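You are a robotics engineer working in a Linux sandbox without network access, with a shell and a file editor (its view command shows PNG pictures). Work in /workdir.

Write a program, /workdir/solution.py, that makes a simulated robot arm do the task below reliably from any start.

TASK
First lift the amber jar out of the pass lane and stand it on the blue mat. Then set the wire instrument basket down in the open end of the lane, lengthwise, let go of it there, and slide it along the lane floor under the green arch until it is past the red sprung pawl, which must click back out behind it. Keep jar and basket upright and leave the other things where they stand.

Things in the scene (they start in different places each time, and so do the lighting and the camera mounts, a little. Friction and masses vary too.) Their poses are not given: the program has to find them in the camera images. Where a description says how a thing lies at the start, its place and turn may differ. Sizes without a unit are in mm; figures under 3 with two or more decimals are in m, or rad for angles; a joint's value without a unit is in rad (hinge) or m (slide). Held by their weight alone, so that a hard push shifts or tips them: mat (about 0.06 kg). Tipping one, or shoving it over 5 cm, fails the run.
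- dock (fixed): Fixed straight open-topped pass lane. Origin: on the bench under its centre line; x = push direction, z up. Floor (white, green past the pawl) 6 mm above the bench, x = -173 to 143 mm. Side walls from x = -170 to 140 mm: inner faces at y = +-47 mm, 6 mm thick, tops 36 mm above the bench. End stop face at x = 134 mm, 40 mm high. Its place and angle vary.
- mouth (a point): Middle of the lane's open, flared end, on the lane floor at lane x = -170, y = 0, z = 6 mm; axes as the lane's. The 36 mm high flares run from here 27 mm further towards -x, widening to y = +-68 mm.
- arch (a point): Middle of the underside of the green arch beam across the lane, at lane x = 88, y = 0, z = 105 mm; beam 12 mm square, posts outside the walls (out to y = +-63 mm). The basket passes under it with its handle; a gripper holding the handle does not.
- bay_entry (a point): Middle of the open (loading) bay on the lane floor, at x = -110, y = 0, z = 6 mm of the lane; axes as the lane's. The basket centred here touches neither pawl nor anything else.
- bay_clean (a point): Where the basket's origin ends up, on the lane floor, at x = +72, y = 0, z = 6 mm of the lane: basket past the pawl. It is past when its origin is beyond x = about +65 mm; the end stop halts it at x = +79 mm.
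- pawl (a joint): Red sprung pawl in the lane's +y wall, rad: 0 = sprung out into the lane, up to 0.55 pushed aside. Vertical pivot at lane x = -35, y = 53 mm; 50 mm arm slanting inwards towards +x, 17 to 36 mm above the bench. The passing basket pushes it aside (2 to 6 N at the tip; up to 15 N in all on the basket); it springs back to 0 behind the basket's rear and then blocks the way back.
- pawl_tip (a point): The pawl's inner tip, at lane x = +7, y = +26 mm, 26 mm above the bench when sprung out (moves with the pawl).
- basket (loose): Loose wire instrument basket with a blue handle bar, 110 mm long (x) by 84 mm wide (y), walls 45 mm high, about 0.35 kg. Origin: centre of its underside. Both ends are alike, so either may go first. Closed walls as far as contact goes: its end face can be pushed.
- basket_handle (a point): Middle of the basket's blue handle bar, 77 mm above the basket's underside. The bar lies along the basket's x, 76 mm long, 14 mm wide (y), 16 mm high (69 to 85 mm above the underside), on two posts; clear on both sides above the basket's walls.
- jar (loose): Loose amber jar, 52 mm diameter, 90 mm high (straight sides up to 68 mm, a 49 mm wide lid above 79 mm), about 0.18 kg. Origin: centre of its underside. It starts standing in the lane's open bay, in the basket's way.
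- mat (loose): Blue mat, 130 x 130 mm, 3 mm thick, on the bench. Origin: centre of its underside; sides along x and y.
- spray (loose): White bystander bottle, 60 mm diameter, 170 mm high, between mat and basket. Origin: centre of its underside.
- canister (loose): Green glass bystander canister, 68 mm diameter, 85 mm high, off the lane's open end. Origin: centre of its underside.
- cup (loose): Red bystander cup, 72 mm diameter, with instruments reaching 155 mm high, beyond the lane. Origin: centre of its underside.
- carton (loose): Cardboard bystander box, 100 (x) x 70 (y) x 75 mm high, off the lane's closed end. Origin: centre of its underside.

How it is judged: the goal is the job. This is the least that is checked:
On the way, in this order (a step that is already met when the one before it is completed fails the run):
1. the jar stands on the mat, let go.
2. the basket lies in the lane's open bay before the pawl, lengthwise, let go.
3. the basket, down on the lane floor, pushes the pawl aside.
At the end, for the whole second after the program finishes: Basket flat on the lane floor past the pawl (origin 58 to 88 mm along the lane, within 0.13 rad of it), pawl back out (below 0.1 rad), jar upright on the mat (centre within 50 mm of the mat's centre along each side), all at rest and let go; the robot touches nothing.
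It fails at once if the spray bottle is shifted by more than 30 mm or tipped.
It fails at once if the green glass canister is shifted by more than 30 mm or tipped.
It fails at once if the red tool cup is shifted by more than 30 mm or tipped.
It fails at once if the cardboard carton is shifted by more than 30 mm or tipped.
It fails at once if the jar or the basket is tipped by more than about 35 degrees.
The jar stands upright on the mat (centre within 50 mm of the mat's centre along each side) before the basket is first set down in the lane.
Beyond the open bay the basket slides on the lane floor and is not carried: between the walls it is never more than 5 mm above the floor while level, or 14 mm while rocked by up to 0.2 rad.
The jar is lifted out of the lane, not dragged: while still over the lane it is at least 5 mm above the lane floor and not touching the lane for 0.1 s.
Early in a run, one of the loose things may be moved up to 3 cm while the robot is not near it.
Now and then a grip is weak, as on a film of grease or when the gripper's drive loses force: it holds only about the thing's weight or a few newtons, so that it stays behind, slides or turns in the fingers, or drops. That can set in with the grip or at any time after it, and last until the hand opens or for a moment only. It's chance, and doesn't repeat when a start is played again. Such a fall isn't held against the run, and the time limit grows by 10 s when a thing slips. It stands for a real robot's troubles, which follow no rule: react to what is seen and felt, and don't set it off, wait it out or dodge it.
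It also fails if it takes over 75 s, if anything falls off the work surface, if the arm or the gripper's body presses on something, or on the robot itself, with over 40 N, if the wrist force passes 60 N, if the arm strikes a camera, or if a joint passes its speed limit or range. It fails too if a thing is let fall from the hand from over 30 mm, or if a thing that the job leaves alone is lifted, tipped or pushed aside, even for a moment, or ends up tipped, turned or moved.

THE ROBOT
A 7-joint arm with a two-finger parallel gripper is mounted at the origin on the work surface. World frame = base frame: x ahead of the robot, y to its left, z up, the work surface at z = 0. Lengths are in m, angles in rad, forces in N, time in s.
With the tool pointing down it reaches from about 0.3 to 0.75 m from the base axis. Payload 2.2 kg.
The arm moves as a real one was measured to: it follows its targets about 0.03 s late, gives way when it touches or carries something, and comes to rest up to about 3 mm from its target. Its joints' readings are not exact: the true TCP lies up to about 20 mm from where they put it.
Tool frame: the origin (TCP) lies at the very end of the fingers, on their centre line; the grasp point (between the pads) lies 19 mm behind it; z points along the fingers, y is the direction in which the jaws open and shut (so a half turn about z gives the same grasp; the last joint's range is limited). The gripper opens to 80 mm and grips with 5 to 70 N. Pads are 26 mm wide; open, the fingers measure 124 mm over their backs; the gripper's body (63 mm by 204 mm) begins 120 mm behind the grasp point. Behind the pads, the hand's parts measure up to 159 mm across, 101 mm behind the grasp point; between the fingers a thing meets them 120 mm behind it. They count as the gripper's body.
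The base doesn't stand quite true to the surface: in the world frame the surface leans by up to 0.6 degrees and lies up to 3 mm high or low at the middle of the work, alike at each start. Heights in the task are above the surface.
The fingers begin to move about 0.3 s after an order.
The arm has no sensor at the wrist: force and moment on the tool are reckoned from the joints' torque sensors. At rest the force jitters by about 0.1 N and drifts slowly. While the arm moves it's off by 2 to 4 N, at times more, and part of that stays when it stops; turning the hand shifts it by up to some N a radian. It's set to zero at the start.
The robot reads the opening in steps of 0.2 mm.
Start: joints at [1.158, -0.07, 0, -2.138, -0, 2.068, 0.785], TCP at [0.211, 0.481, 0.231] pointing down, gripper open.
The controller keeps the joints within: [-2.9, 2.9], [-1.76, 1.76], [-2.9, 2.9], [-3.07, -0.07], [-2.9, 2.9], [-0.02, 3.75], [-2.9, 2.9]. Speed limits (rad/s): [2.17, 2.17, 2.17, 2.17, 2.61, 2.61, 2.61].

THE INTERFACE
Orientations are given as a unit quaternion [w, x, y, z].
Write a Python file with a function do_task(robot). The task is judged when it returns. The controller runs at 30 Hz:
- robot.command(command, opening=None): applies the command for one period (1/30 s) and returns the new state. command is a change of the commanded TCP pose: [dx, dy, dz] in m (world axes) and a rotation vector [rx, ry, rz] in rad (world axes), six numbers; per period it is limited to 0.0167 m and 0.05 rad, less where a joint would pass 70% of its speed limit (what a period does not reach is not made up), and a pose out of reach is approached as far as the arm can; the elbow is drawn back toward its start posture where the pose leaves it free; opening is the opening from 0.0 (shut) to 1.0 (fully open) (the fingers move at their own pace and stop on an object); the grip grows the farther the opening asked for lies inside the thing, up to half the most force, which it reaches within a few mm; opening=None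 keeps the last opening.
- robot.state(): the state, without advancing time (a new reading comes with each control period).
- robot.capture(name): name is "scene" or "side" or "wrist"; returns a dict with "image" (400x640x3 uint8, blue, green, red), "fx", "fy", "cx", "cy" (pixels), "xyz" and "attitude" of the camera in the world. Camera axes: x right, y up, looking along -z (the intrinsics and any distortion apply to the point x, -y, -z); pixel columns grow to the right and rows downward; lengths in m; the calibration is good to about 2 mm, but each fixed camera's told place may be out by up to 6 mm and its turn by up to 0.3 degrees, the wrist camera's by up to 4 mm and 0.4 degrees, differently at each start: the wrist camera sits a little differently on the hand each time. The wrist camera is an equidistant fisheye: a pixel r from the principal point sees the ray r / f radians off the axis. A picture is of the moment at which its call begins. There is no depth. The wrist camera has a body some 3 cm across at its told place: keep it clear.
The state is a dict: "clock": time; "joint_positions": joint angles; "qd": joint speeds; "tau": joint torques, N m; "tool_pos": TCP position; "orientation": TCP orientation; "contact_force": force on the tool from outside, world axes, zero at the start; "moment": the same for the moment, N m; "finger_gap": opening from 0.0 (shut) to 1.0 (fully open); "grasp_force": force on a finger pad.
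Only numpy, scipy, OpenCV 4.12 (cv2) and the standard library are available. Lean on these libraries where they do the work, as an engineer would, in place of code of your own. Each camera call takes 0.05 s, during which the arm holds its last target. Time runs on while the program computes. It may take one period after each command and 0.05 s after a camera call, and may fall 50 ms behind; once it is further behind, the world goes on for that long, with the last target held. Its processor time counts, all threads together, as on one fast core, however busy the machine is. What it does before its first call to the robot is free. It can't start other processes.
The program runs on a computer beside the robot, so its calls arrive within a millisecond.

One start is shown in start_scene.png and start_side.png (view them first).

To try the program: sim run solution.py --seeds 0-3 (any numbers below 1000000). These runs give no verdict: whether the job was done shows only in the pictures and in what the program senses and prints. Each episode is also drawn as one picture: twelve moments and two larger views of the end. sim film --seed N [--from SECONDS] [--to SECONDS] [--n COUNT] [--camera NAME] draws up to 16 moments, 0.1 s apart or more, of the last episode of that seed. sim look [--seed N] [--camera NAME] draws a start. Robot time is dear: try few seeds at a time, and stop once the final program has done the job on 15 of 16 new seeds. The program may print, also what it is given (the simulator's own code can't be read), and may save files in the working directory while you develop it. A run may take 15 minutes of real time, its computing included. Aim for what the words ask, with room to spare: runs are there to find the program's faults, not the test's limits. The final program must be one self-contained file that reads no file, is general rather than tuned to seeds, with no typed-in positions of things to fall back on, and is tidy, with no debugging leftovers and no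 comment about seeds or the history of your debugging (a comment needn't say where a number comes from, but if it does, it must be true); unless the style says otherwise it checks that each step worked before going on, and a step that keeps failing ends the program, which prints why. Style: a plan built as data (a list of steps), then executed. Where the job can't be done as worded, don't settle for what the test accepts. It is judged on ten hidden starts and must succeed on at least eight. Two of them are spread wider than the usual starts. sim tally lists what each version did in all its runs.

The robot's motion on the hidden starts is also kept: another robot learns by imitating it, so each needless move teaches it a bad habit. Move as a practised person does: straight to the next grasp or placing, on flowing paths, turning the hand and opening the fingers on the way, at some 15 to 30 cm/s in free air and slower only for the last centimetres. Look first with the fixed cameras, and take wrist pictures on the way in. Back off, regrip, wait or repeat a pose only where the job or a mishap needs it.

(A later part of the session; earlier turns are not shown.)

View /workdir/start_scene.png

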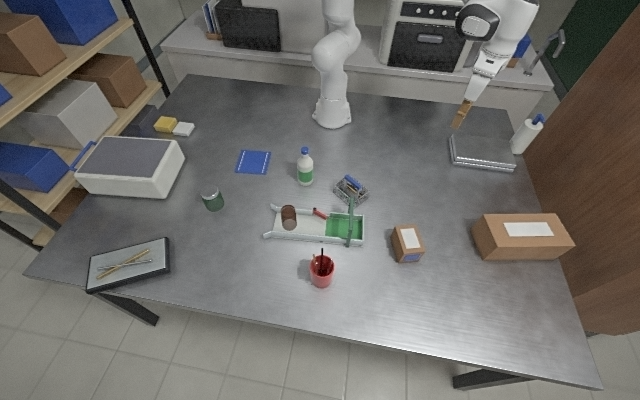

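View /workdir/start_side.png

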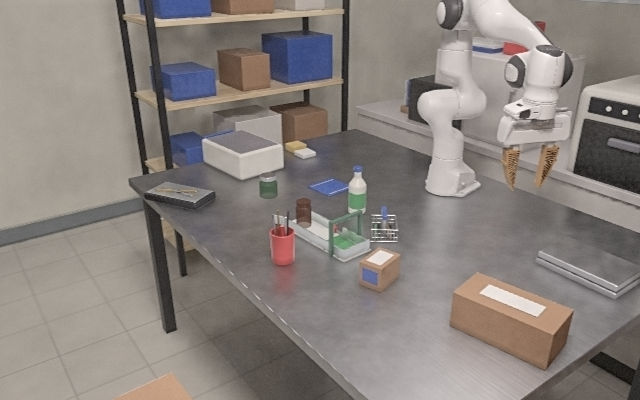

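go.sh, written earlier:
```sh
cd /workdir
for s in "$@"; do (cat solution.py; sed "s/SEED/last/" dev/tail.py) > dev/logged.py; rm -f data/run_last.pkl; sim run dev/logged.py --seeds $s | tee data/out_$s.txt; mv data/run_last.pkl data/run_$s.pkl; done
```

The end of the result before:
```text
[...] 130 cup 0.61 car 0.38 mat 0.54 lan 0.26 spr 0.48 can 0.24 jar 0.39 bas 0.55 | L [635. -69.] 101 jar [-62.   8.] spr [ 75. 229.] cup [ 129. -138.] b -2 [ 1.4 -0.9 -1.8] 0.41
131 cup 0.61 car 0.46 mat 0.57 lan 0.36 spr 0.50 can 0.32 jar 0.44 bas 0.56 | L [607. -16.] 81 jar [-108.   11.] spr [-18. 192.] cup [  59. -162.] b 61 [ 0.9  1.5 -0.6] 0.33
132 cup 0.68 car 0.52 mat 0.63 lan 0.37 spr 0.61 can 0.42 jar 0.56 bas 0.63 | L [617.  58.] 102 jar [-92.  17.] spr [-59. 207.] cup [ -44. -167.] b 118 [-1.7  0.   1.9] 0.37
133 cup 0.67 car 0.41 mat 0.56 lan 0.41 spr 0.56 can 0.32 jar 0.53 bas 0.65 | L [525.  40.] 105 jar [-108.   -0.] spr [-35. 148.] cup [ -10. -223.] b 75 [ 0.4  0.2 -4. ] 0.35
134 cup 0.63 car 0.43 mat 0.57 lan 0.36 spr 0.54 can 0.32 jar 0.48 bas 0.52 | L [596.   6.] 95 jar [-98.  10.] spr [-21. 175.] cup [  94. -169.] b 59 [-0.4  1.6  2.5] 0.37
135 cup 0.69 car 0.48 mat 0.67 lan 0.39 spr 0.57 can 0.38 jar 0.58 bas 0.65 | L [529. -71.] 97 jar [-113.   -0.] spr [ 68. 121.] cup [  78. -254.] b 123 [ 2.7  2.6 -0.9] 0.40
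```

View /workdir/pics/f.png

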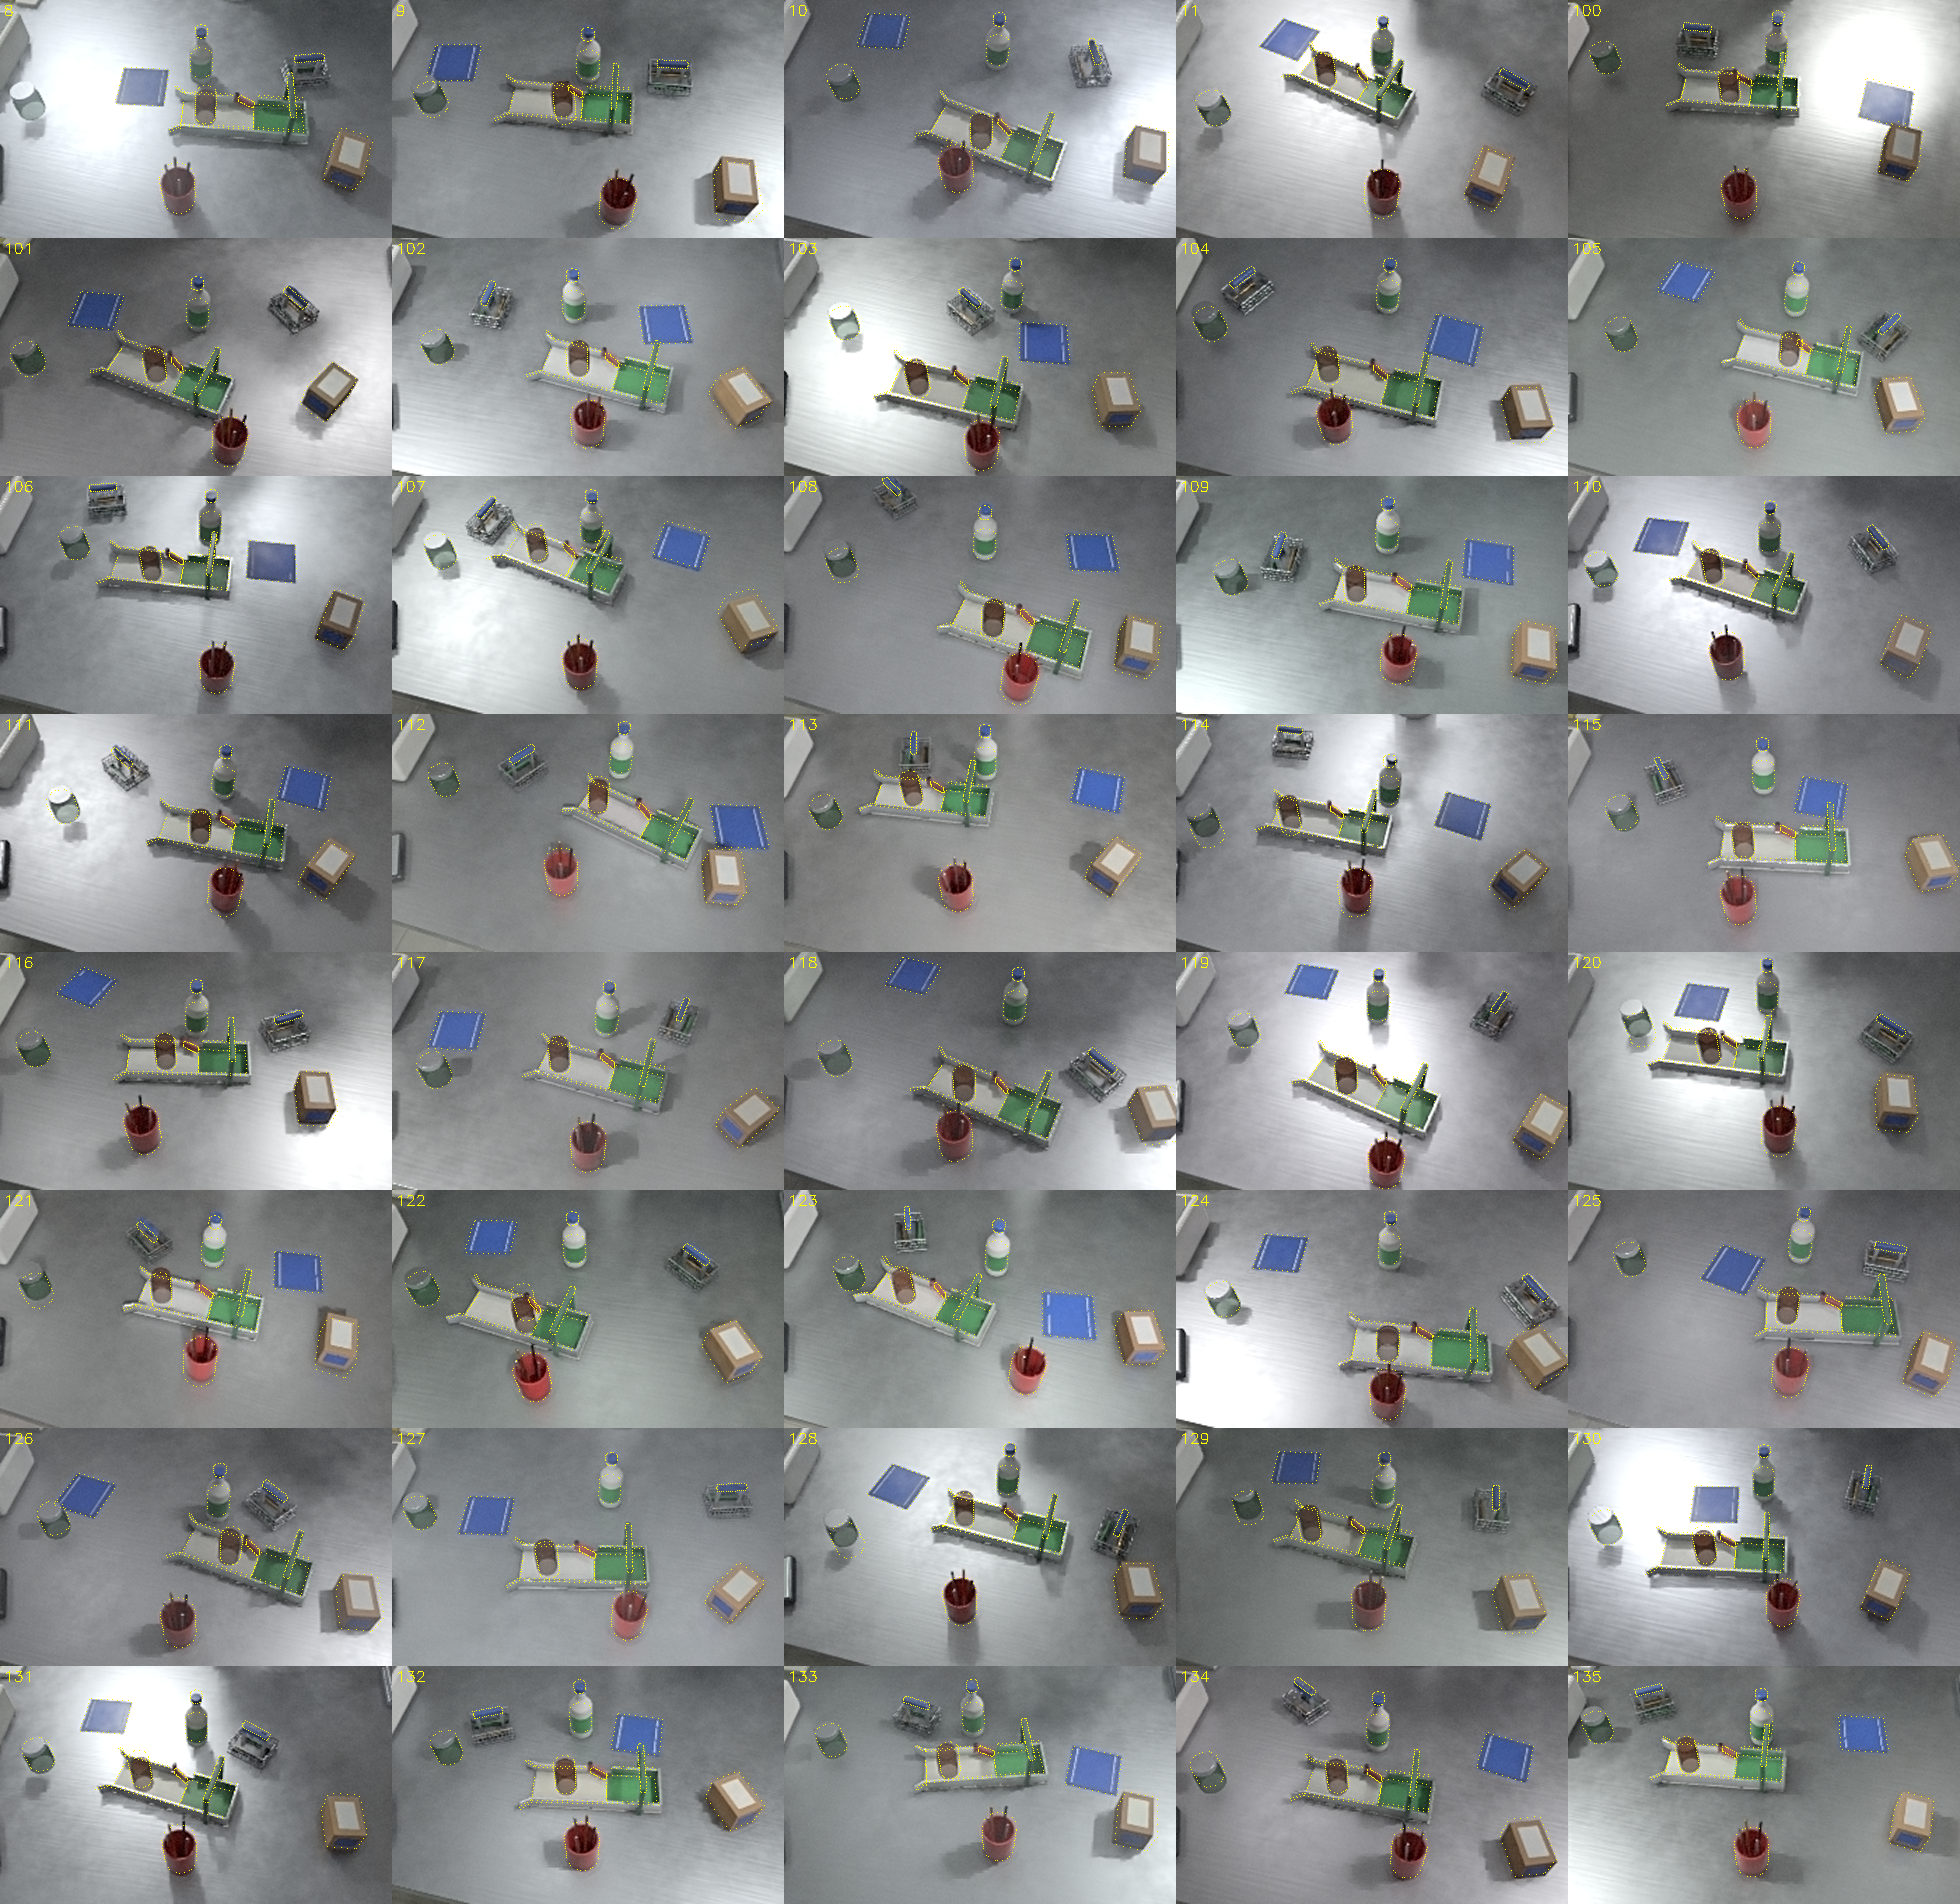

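```bash
cd /workdir; export OPENBLAS_NUM_THREADS=1; PYTHONPATH=dev python3 - <<'E'
from ed import Ed
e=Ed()
e.rep('''    return match(model, pose, views)[0], pose


def find_near''','''    before, after = (match(model, candidate, views)[0] for candidate in (guess, pose))
    return (after, pose) if after > 0.97 * before else (before, guess)


def find_near''')
e.rep('''                score, pose = find_anywhere(model, views, self.free_cells(name))
            if''','''                score, pose = self.find(name, views)
            if''')
e.rep("score, pose = find_anywhere(MODELS[name], arm.fixed_views(), self.free_cells(name))","score, pose = self.find(name, arm.fixed_views())")
e.rep('''    def free_cells(self, name):
        """The cells of the bench grid that nothing else has taken which could pass for the thing."""''','''    def find(self, name, views):
        """Search the bench for a thing, away from others that could pass for it; returns match and pose."""''')
e.rep('''        return free
''','''        results = [find_anywhere(MODELS[name], views, free)]
        if results[0][0] < MIN_MATCH:   # glare may have washed its colour out of the first picture
            results.append(find_anywhere(MODELS[name], views[::-1], free))
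        return max(results, key=lambda result: result[0])
''')
e.rep('''    """Search the allowed cells of the bench grid that show the thing's colour; returns match and pose."""''','''    """Search the allowed cells of the bench that show the thing's colour in the first view; returns match and pose."""''')
e.save()
E
python3 dev/t10.py | grep -E '^(8|9|111|114|119|122|128|130) '; bash dev/go.sh 9 10 103 113 122 126| grep -v -e '^1 run' -e printed; sim tally | tail -2
```

```text
8 cup 0.52 car 0.31 mat 0.45 lan 0.28 spr 0.40 can 0.00 jar 0.40 bas 0.43 | L [542. 123.] 99 jar [-112.    2.] spr [-132.  148.] cup [-158. -223.] b 105 [ 1.6 -1.   0.9] 0.41
9 cup 0.61 car 0.38 mat 0.57 lan 0.31 spr 0.52 can 0.29 jar 0.46 bas 0.58 | L [566. -16.] 99 jar [-36. -16.] spr [ 16. 111.] cup [ 106. -262.] b 101 [-1.9 -0.8  1.5] 0.32
111 cup 0.61 car 0.41 mat 0.60 lan 0.32 spr 0.46 can 0.24 jar 0.47 bas 0.46 | L [584.  81.] 94 jar [-74. -15.] spr [-42. 152.] cup [  13. -164.] b 60 [-1.  -1.7  0.1] 0.30
114 cup 0.56 car 0.42 mat 0.57 lan 0.33 spr 0.42 can 0.23 jar 0.37 bas 0.56 | L [572. -90.] 93 jar [-127.  -11.] spr [110. 127.] cup [  96. -190.] b 95 [-0.5  3.2  0.9] 0.30
119 cup 0.57 car 0.34 mat 0.48 lan 0.32 spr 0.48 can 0.25 jar 0.50 bas 0.39 | L [656.  10.] 80 jar [-78.  -3.] spr [-104.  235.] cup [  93. -157.] b 162 [-1.7 -3.9  0.4] 0.40
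122 cup 0.71 car 0.48 mat 0.65 lan 0.46 spr 0.63 can 0.47 jar 0.39 bas 0.70 | L [ 633. -114.] 80 jar [-25.  23.] spr [ 25. 230.] cup [  72. -148.] b 50 [-0.4 -1.   1.1] 0.35
128 cup 0.61 car 0.43 mat 0.57 lan 0.35 spr 0.53 can 0.26 jar 0.55 bas 0.62 | L [540.  67.] 88 jar [-130.    3.] spr [-47. 136.] cup [ -59. -241.] b 166 [-3.   2.7  1.1] 0.36
130 cup 0.61 car 0.38 mat 0.54 lan 0.26 spr 0.48 can 0.24 jar 0.39 bas 0.55 | L [635. -69.] 101 jar [-62.   8.] spr [ 75. 229.] cup [ 129. -138.] b -2 [ 1.4 -0.9 -1.8] 0.50
seed 9: ran (20.16 s, 0.34 s of it while the program computed)
  peaks (forces smoothed over 0.04 s; joint_speed as a share of its limit): {'wrist_N': 7.75, 'joint_speed': 0.78}
    0.00 find the things
    0.49 grasp the jar
      3.11 see_lane [581.1 -12.6   8.1] 97.2 0.47 off [17.8  4.1  8.1]
      3.11 see jar True [592.3 -49.5  14.4] 99.1 0.49 lane [-38.   -6.6   6.2]
      3.62 see jar True [591.2 -49.   14.2] 99.1 0.49 lane [-37.3  -5.5   6. ]
    4.59 stand the jar on the mat
      4.97 see_in_hand [-0.9  0.5 42. ] 0.43 gap 48.8 F 35.0
      6.62 see_in_hand [-1.5  0.1 42. ] 0.67 gap 48.8 F 35.0
      6.62 see mat True [ 494.7 -377.5    6.7] 14.2 0.68 lane [-351.2  131.3    0.1]
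      7.74 see jar True [ 494.8 -378.3    6.6] 99.1 0.80 lane [-352.   131.3    0. ]
    7.74 grasp the basket
      10.49 see basket True [431.2 202.6   6.7] 97.6 0.75 lane [232.3 121.8   0.1]
    11.62 set the basket in the open bay
      12.01 see_in_hand [-0.6  1.2 55. ] 0.57 gap 11.6 F 35.0
      13.96 see_in_hand [-0.9  1.3 55. ] 0.58 gap 11.6 F 35.0
      13.96 see_lane [581.  -15.1   8.1] 97.2 0.56 off [17.8  4.1  8.1]
      15.07 see basket True [ 594.  -125.8   14.1] 96.1 0.76 lane [-111.4    0.8    6. ]
    15.07 push the basket past the pawl
      18.86 see basket True [573.4  61.7  14.1] 97.5 0.61 lane [77.2 -2.1  6. ]
    Done: the jar stands on the mat and the basket is latched behind the pawl.
seed 9 drawn, picture: /workdir/pics/film_58_9.png
seed 10: ran (20.73 s, 0.28 s of it while the program computed)
  peaks (forces smoothed over 0.04 s; joint_speed as a share of its limit): {'wrist_N': 6.56, 'joint_speed': 0.67}
    0.00 find the things
    0.43 grasp the jar
      3.02 see_lane [683.3  92.3   8.9] 80.1 0.49 off [5.2 4.6 9. ]
      3.02 see jar True [685.7  40.4  14.9] 80.5 0.54 lane [-50.7 -11.3   6. ]
      3.57 see jar True [684.7  40.2  15. ] 80.5 0.56 lane [-51.  -10.3   6. ]
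    4.53 stand the jar on the mat
      4.92 see_in_hand [-0.7  0.1 42. ] 0.52 gap 48.6 F 35.0
      7.03 see_in_hand [-1.4 -0.1 42. ] 0.68 gap 48.6 F 35.0
      7.03 see mat True [ 398.9 -330.1    6.7] 9.6 0.71 lane [-464.9  207.8   -0.1]
      8.25 see jar True [ 399.8 -329.2    6.7] 123.4 0.82 lane [-463.9  207.1   -0. ]
    8.25 grasp the basket
      11.27 see basket True [385.6 280.2   6.4] 15.9 0.76 lane [134.1 325.6   0. ]
    12.40 set the basket in the open bay
      12.78 see_in_hand [-0.3  0.2 55. ] 0.56 gap 11.6 F 35.0
      14.67 see_in_hand [-0.4  0.1 55. ] 0.57 gap 11.6 F 35.0
      14.67 see_lane [683.3  89.9   8.9] 80.1 0.56 off [5.2 4.6 9. ]
      15.78 see basket True [664.3 -18.5  14.8] 80.8 0.70 lane [-110.     0.1    6. ]
    15.78 push the basket past the pawl
      19.43 see basket True [699.1 166.2  15. ] 80.2 0.63 lane [77.9 -2.5  6. ]
    Done: the jar stands on the mat and the basket is latched behind the pawl.
seed 10 drawn, picture: /workdir/pics/film_59_10.png
seed 103: ran (20.03 s, 0.32 s of it while the program computed)
  peaks (forces smoothed over 0.04 s; joint_speed as a share of its limit): {'wrist_N': 7.0, 'joint_speed': 0.45}
    0.00 find the things
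    0.47 grasp the jar
      3.08 see_lane [520.8 -36.6   8.1] 99.4 0.49 off [4.5 9.6 7.9]
      3.08 see jar True [539.7 -77.9  14.1] 97.4 0.65 lane [-43.8 -12.    5.9]
      3.67 see jar True [539.  -78.1  14.2] 97.4 0.65 lane [-44.  -11.2   6. ]
    4.63 stand the jar on the mat
      5.02 see_in_hand [-0.6  0.1 42. ] 0.54 gap 48.6 F 35.0
      7.10 see_in_hand [-1.3 -0.  42. ] 0.54 gap 48.6 F 35.0
      7.10 see mat True [454.8 333.3   7.4] -4.9 0.70 lane [375.7   4.9  -0. ]
      8.42 see jar True [455.1 334.1   7.5] 126.0 0.77 lane [376.4   4.5   0. ]
    8.42 grasp the basket
      11.17 see basket True [ 393.  -200.     6.7] 96.4 0.78 lane [-140.5  152.7   -0.1]
    12.30 set the basket in the open bay
      12.68 see_in_hand [-0.2  0.2 55. ] 0.64 gap 11.6 F 35.0
      13.77 see_in_hand [-0.5  0.  55. ] 0.65 gap 11.6 F 35.0
      13.77 see_lane [520.9 -39.9   8.1] 99.4 0.58 off [4.5 9.6 7.9]
      15.02 see basket True [ 538.7 -148.4   14.2] 98.9 0.75 lane [-110.     0.1    6. ]
    15.02 push the basket past the pawl
      18.73 see basket True [510.4  37.   13.9] 100.7 0.60 lane [77.6 -2.1  6. ]
    Done: the jar stands on the mat and the basket is latched behind the pawl.
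seed 103 drawn, picture: /workdir/pics/film_60_103.png
seed 113: ran (20.8 s, 0.32 s of it while the program computed)
  peaks (forces smoothed over 0.04 s; joint_speed as a share of its limit): {'wrist_N': 6.68, 'joint_speed': 0.55}
    0.00 find the things
    0.47 grasp the jar
      3.58 see_lane [584.4 -85.4   9.1] 92.6 0.56 off [13.   4.5  8.5]
      3.58 see jar True [ 602.  -203.5   16.2] 92.9 0.54 lane [-118.8  -12.2    6.1]
      4.17 see jar True [ 601.5 -203.6   16.2] 92.9 0.53 lane [-118.8  -11.6    6. ]
    5.13 stand the jar on the mat
      5.52 see_in_hand [-0.6  1.2 42. ] 0.46 gap 48.6 F 34.9
      7.67 see_in_hand [-1.3  0.9 42. ] 0.68 gap 48.6 F 34.9
      7.67 see mat True [439.8 237.    5.2] -5.7 0.70 lane [328.8 129.5   0.1]
      8.95 see jar True [439.2 235.9   5.1] 92.9 0.77 lane [327.8 130.2  -0. ]
    8.95 grasp the basket
      11.67 see basket True [ 342.8 -300.8    8.1] 96.8 0.67 lane [-203.9  251.3   -0.1]
    12.83 set the basket in the open bay
      13.22 see_in_hand [ 0.1 -1.  55. ] 0.56 gap 11.6 F 35.0
      14.67 see_in_hand [ 0.1 -1.  55. ] 0.57 gap 11.6 F 35.0
      14.67 see_lane [583.9 -87.4   9.1] 92.6 0.57 off [13.   4.5  8.5]
      15.85 see basket True [ 589.2 -196.1   16. ] 91.6 0.72 lane [-108.9   -0.4    6. ]
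    15.85 push the basket past the pawl
      19.50 see basket True [582.   -9.9  14.5] 91.5 0.62 lane [77.5 -1.7  6. ]
    Done: the jar stands on the mat and the basket is latched behind the pawl.
seed 113 drawn, picture: /workdir/pics/film_61_113.png
seed 122: ran (20.61 s, 0.39 s of it while the program computed)
  peaks (forces smoothed over 0.04 s; joint_speed as a share of its limit): {'wrist_N': 5.42, 'joint_speed': 0.74}
    0.00 find the things
    0.54 grasp the jar
      3.62 see_lane [ 617.  -110.2    8.4] 81.9 0.47 off [9.9 0.6 8. ]
      3.62 see jar True [ 605.7 -200.2   14.9] 80.7 0.46 lane [-90.7  -1.6   6. ]
      4.21 see jar True [ 602.9 -197.6   14.9] 80.7 0.46 lane [-88.6   1.7   6.1]
    5.21 stand the jar on the mat
      5.59 see_in_hand [-0.8  0.1 42. ] 0.44 gap 48.8 F 34.9
      7.54 see_in_hand [-0.9 -0.7 42. ] 0.69 gap 48.8 F 35.0
      7.54 see mat True [541.7 223.5   4.9] 10.2 0.72 lane [319.8 121.5   0.1]
      8.72 see jar True [542.3 224.    4.8] 80.6 0.79 lane [320.4 121.   -0. ]
    8.72 grasp the basket
      11.41 see basket True [ 371.4 -263.     6. ] 23.4 0.80 lane [-185.8  221.8    0. ]
    12.51 set the basket in the open bay
      12.89 see_in_hand [ 0.  -0.4 55. ] 0.62 gap 11.6 F 35.0
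      14.41 see_in_hand [-0.1 -0.4 55. ] 0.64 gap 11.6 F 35.0
      14.41 see_lane [ 616.4 -111.1    8.4] 81.9 0.55 off [9.9 0.6 8. ]
      15.66 see basket True [ 601.6 -218.8   15. ] 81.9 0.78 lane [-108.7   -0.6    6. ]
    15.66 push the basket past the pawl
      19.31 see basket True [629.1 -34.8  14. ] 81.6 0.67 lane [77.3 -1.9  6. ]
    Done: the jar stands on the mat and the basket is latched behind the pawl.
seed 122 drawn, picture: /workdir/pics/film_62_122.png
seed 126: ran (21.17 s, 0.34 s of it while the program computed)
  peaks (forces smoothed over 0.04 s; joint_speed as a share of its limit): {'wrist_N': 7.49, 'joint_speed': 0.4}
    0.00 find the things
    0.49 grasp the jar
      2.84 see_lane [596.  184.4   8.5] 102.8 0.54 off [6.1 2.7 8.3]
      2.84 see jar True [614.9  63.8  14.8] 100.7 0.63 lane [-121.9    8.1    6. ]
      3.39 see jar True [613.6  64.3  14.8] 100.7 0.63 lane [-121.1    9.3    6. ]
    4.36 stand the jar on the mat
      4.74 see_in_hand [-1.   0.7 61.9] 0.57 gap 46.6 F 23.0
      4.92 see_in_hand [-1.4  2.3 79.8] 0.59 gap 42.3 F 35.0
    Could not stand the jar on the mat: the jar slid in the fingers.
    5.53 grasp the jar
      5.58 see jar True [615.8  63.7  14.8] 100.7 0.62 lane [-122.2    7.3    6. ]
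    6.58 stand the jar on the mat
      6.96 see_in_hand [-1.  1. 42.] 0.56 gap 47.7 F 35.0
      8.21 see_in_hand [-1.8  0.8 42. ] 0.67 gap 47.7 F 35.0
      8.21 see mat True [ 508.  -111.5    7.6] 81.1 0.68 lane [-269.2  151.3   -0.1]
      9.43 see jar True [ 507.7 -112.     7.7] 100.6 0.77 lane [-269.6  151.6   -0. ]
    9.43 grasp the basket
      11.78 see basket True [395.4 295.5   6.2] 91.3 0.74 lane [152.6 171.1   0. ]
    12.88 set the basket in the open bay
      13.26 see_in_hand [-0.7  1.7 55. ] 0.53 gap 10.9 F 35.0
      14.88 see_in_hand [-1.1  1.9 55. ] 0.51 gap 10.9 F 35.0
      14.88 see_lane [595.9 183.5   8.5] 102.8 0.58 off [6.1 2.7 8.3]
      16.19 see basket True [619.   75.   14.9] 102.2 0.71 lane [-110.9    1.4    6. ]
    16.19 push the basket past the pawl
      19.88 see basket True [578.  259.1  14.3] 103.8 0.63 lane [77.6  0.8  6. ]
    Done: the jar stands on the mat and the basket is latched behind the pawl.
seed 126 drawn, picture: /workdir/pics/film_63_126.png
version 9, dev/logged.py: 6 runs, on seeds 9-10,103,113,122,126; peak wrist force 8 N, highest fall 0 mm, largest shift of a thing to be left alone 0 mm
The program as it stands hasn't run.
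```

```bash
cd /workdir; cat > dev/js.py <<'E'
import sys,pickle,numpy as np
np.set_printoptions(suppress=True,precision=2,linewidth=200)
for s in sys.argv[1:]:
    L=pickle.load(open(f'data/run_{s}.pkl','rb'))['log']
    qd=np.abs([l[3]['qd'] for l in L])/([2.17]*4+[2.61]*3); i=qd.max(1).argmax(); q=np.array([l[3]['joint_positions'] for l in L])
    print(s,qd.max(0),'at %.2f'%L[i][3]['clock'],L[i][3]['tool_pos'],L[i][1]*30,'q4max %.2f q7 %.2f %.2f'%(q[:,3].max(),q[:,6].min(),q[:,6].max()),'enderr',(L[-1][3]['tool_pos']-L[-1][4])*1000)
E
python3 dev/js.py 9 10 122 113 4 3; python3 dev/show.py 126; python3 - <<'E'
import pickle,numpy as np
L=pickle.load(open('data/run_126.pkl','rb'))['log']
for l in L:
    s=l[3]
    if 4.3<s['clock']<5.6: print('%.2f z %.1f gap %.1f F %.1f fz %.1f'%(s['clock'],s['tool_pos'][2]*1000,s['finger_gap']*80,s['grasp_force'],s['contact_force'][2]),l[2])
E
```

View /workdir/pics/p.png

```text
9 [0.2  0.58 0.13 0.78 0.12 0.62 0.35] at 18.44 [ 0.59 -0.02  0.08] [ 0.01 -0.05  0.13 -0.28 -1.06 -0.01] q4max -1.35 q7 -1.68 0.79 enderr [ 1.28  0.33 -0.03]
10 [0.24 0.45 0.3  0.53 0.34 0.67 0.57] at 19.02 [0.68 0.08 0.07] [-0.01 -0.05  0.14 -0.37  0.67 -0.  ] q4max -1.53 q7 -2.11 1.22 enderr [ 0.57  0.13 -1.45]
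122 [0.25 0.54 0.13 0.74 0.15 0.57 0.32] at 18.93 [ 0.62 -0.12  0.08] [-0.01 -0.05  0.12 -0.55 -0.75 -0.  ] q4max -1.35 q7 -1.15 0.79 enderr [ 0.77 -1.12 -0.38]
113 [0.27 0.39 0.21 0.36 0.24 0.2  0.55] at 11.80 [ 0.34 -0.28  0.14] [ 0.06 -0.17 -0.09  0.   -0.    0.87] q4max -1.72 q7 -1.62 0.79 enderr [ 0.33 -0.8  -0.43]
4 [0.22 0.48 0.14 0.6  0.12 0.47 0.55] at 16.10 [ 0.6  -0.22  0.05] [-0.   -0.   -0.14  0.39  0.59  0.  ] q4max -1.33 q7 -2.32 0.78 enderr [0.31 0.22 1.59]
3 [0.28 0.37 0.15 0.53 0.2  0.22 0.32] at 6.22 [ 0.63 -0.18  0.13] [-0.24  0.03 -0.    0.    0.    0.  ] q4max -1.35 q7 -1.28 0.79 enderr [ 0.43 -1.33 -0.46]
4.33 z 56.9 gap 51.3 F 0.5 fz 0.6 None
4.36 z 56.9 gap 48.6 F 35.0 fz 1.6 None
4.39 z 57.0 gap 48.6 F 35.0 fz 1.1 None
4.42 z 57.0 gap 48.6 F 35.0 fz -0.3 None
4.46 z 57.1 gap 48.6 F 35.0 fz -1.5 None
4.49 z 57.3 gap 48.6 F 35.0 fz -1.9 None
4.53 z 58.1 gap 47.9 F 28.1 fz -1.8 None
4.56 z 59.7 gap 48.3 F 24.1 fz -1.8 None
4.59 z 62.3 gap 48.1 F 23.2 fz -3.1 None
4.62 z 65.9 gap 47.9 F 23.0 fz -1.8 None
4.66 z 70.6 gap 47.3 F 23.0 fz -3.7 None
4.69 z 76.4 gap 46.6 F 23.0 fz -2.6 None
4.78 z 90.3 gap 43.6 F 22.9 fz 0.6 None
4.81 z 93.6 gap 43.6 F 22.9 fz 1.0 None
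4.84 z 95.5 gap 42.3 F 35.0 fz 0.0 None
4.88 z 96.4 gap 42.3 F 35.0 fz -0.4 None
4.96 z 96.0 gap 42.3 F 35.0 fz -1.3 1.0
5.09 z 94.8 gap 42.3 F 35.0 fz -1.6 None
5.12 z 94.8 gap 42.3 F 35.0 fz -1.4 None
5.16 z 94.9 gap 42.3 F 35.0 fz -1.2 None
5.19 z 94.9 gap 42.3 F 35.0 fz -1.4 None
5.22 z 94.8 gap 42.3 F 35.0 fz -1.5 None
5.26 z 94.8 gap 43.6 F 19.2 fz -1.8 None
5.29 z 94.7 gap 45.8 F 6.0 fz -1.8 None
5.33 z 94.6 gap 48.5 F 0.2 fz -0.8 None
5.36 z 94.8 gap 51.5 F 0.0 fz 0.4 None
5.39 z 95.1 gap 54.7 F 0.0 fz -0.1 None
5.42 z 95.4 gap 57.9 F 0.0 fz 0.4 None
5.46 z 95.7 gap 61.0 F 0.0 fz 0.5 None
5.49 z 95.8 gap 64.4 F 0.0 fz 0.4 None
5.53 z 95.7 gap 67.6 F 0.0 fz 0.6 None
```

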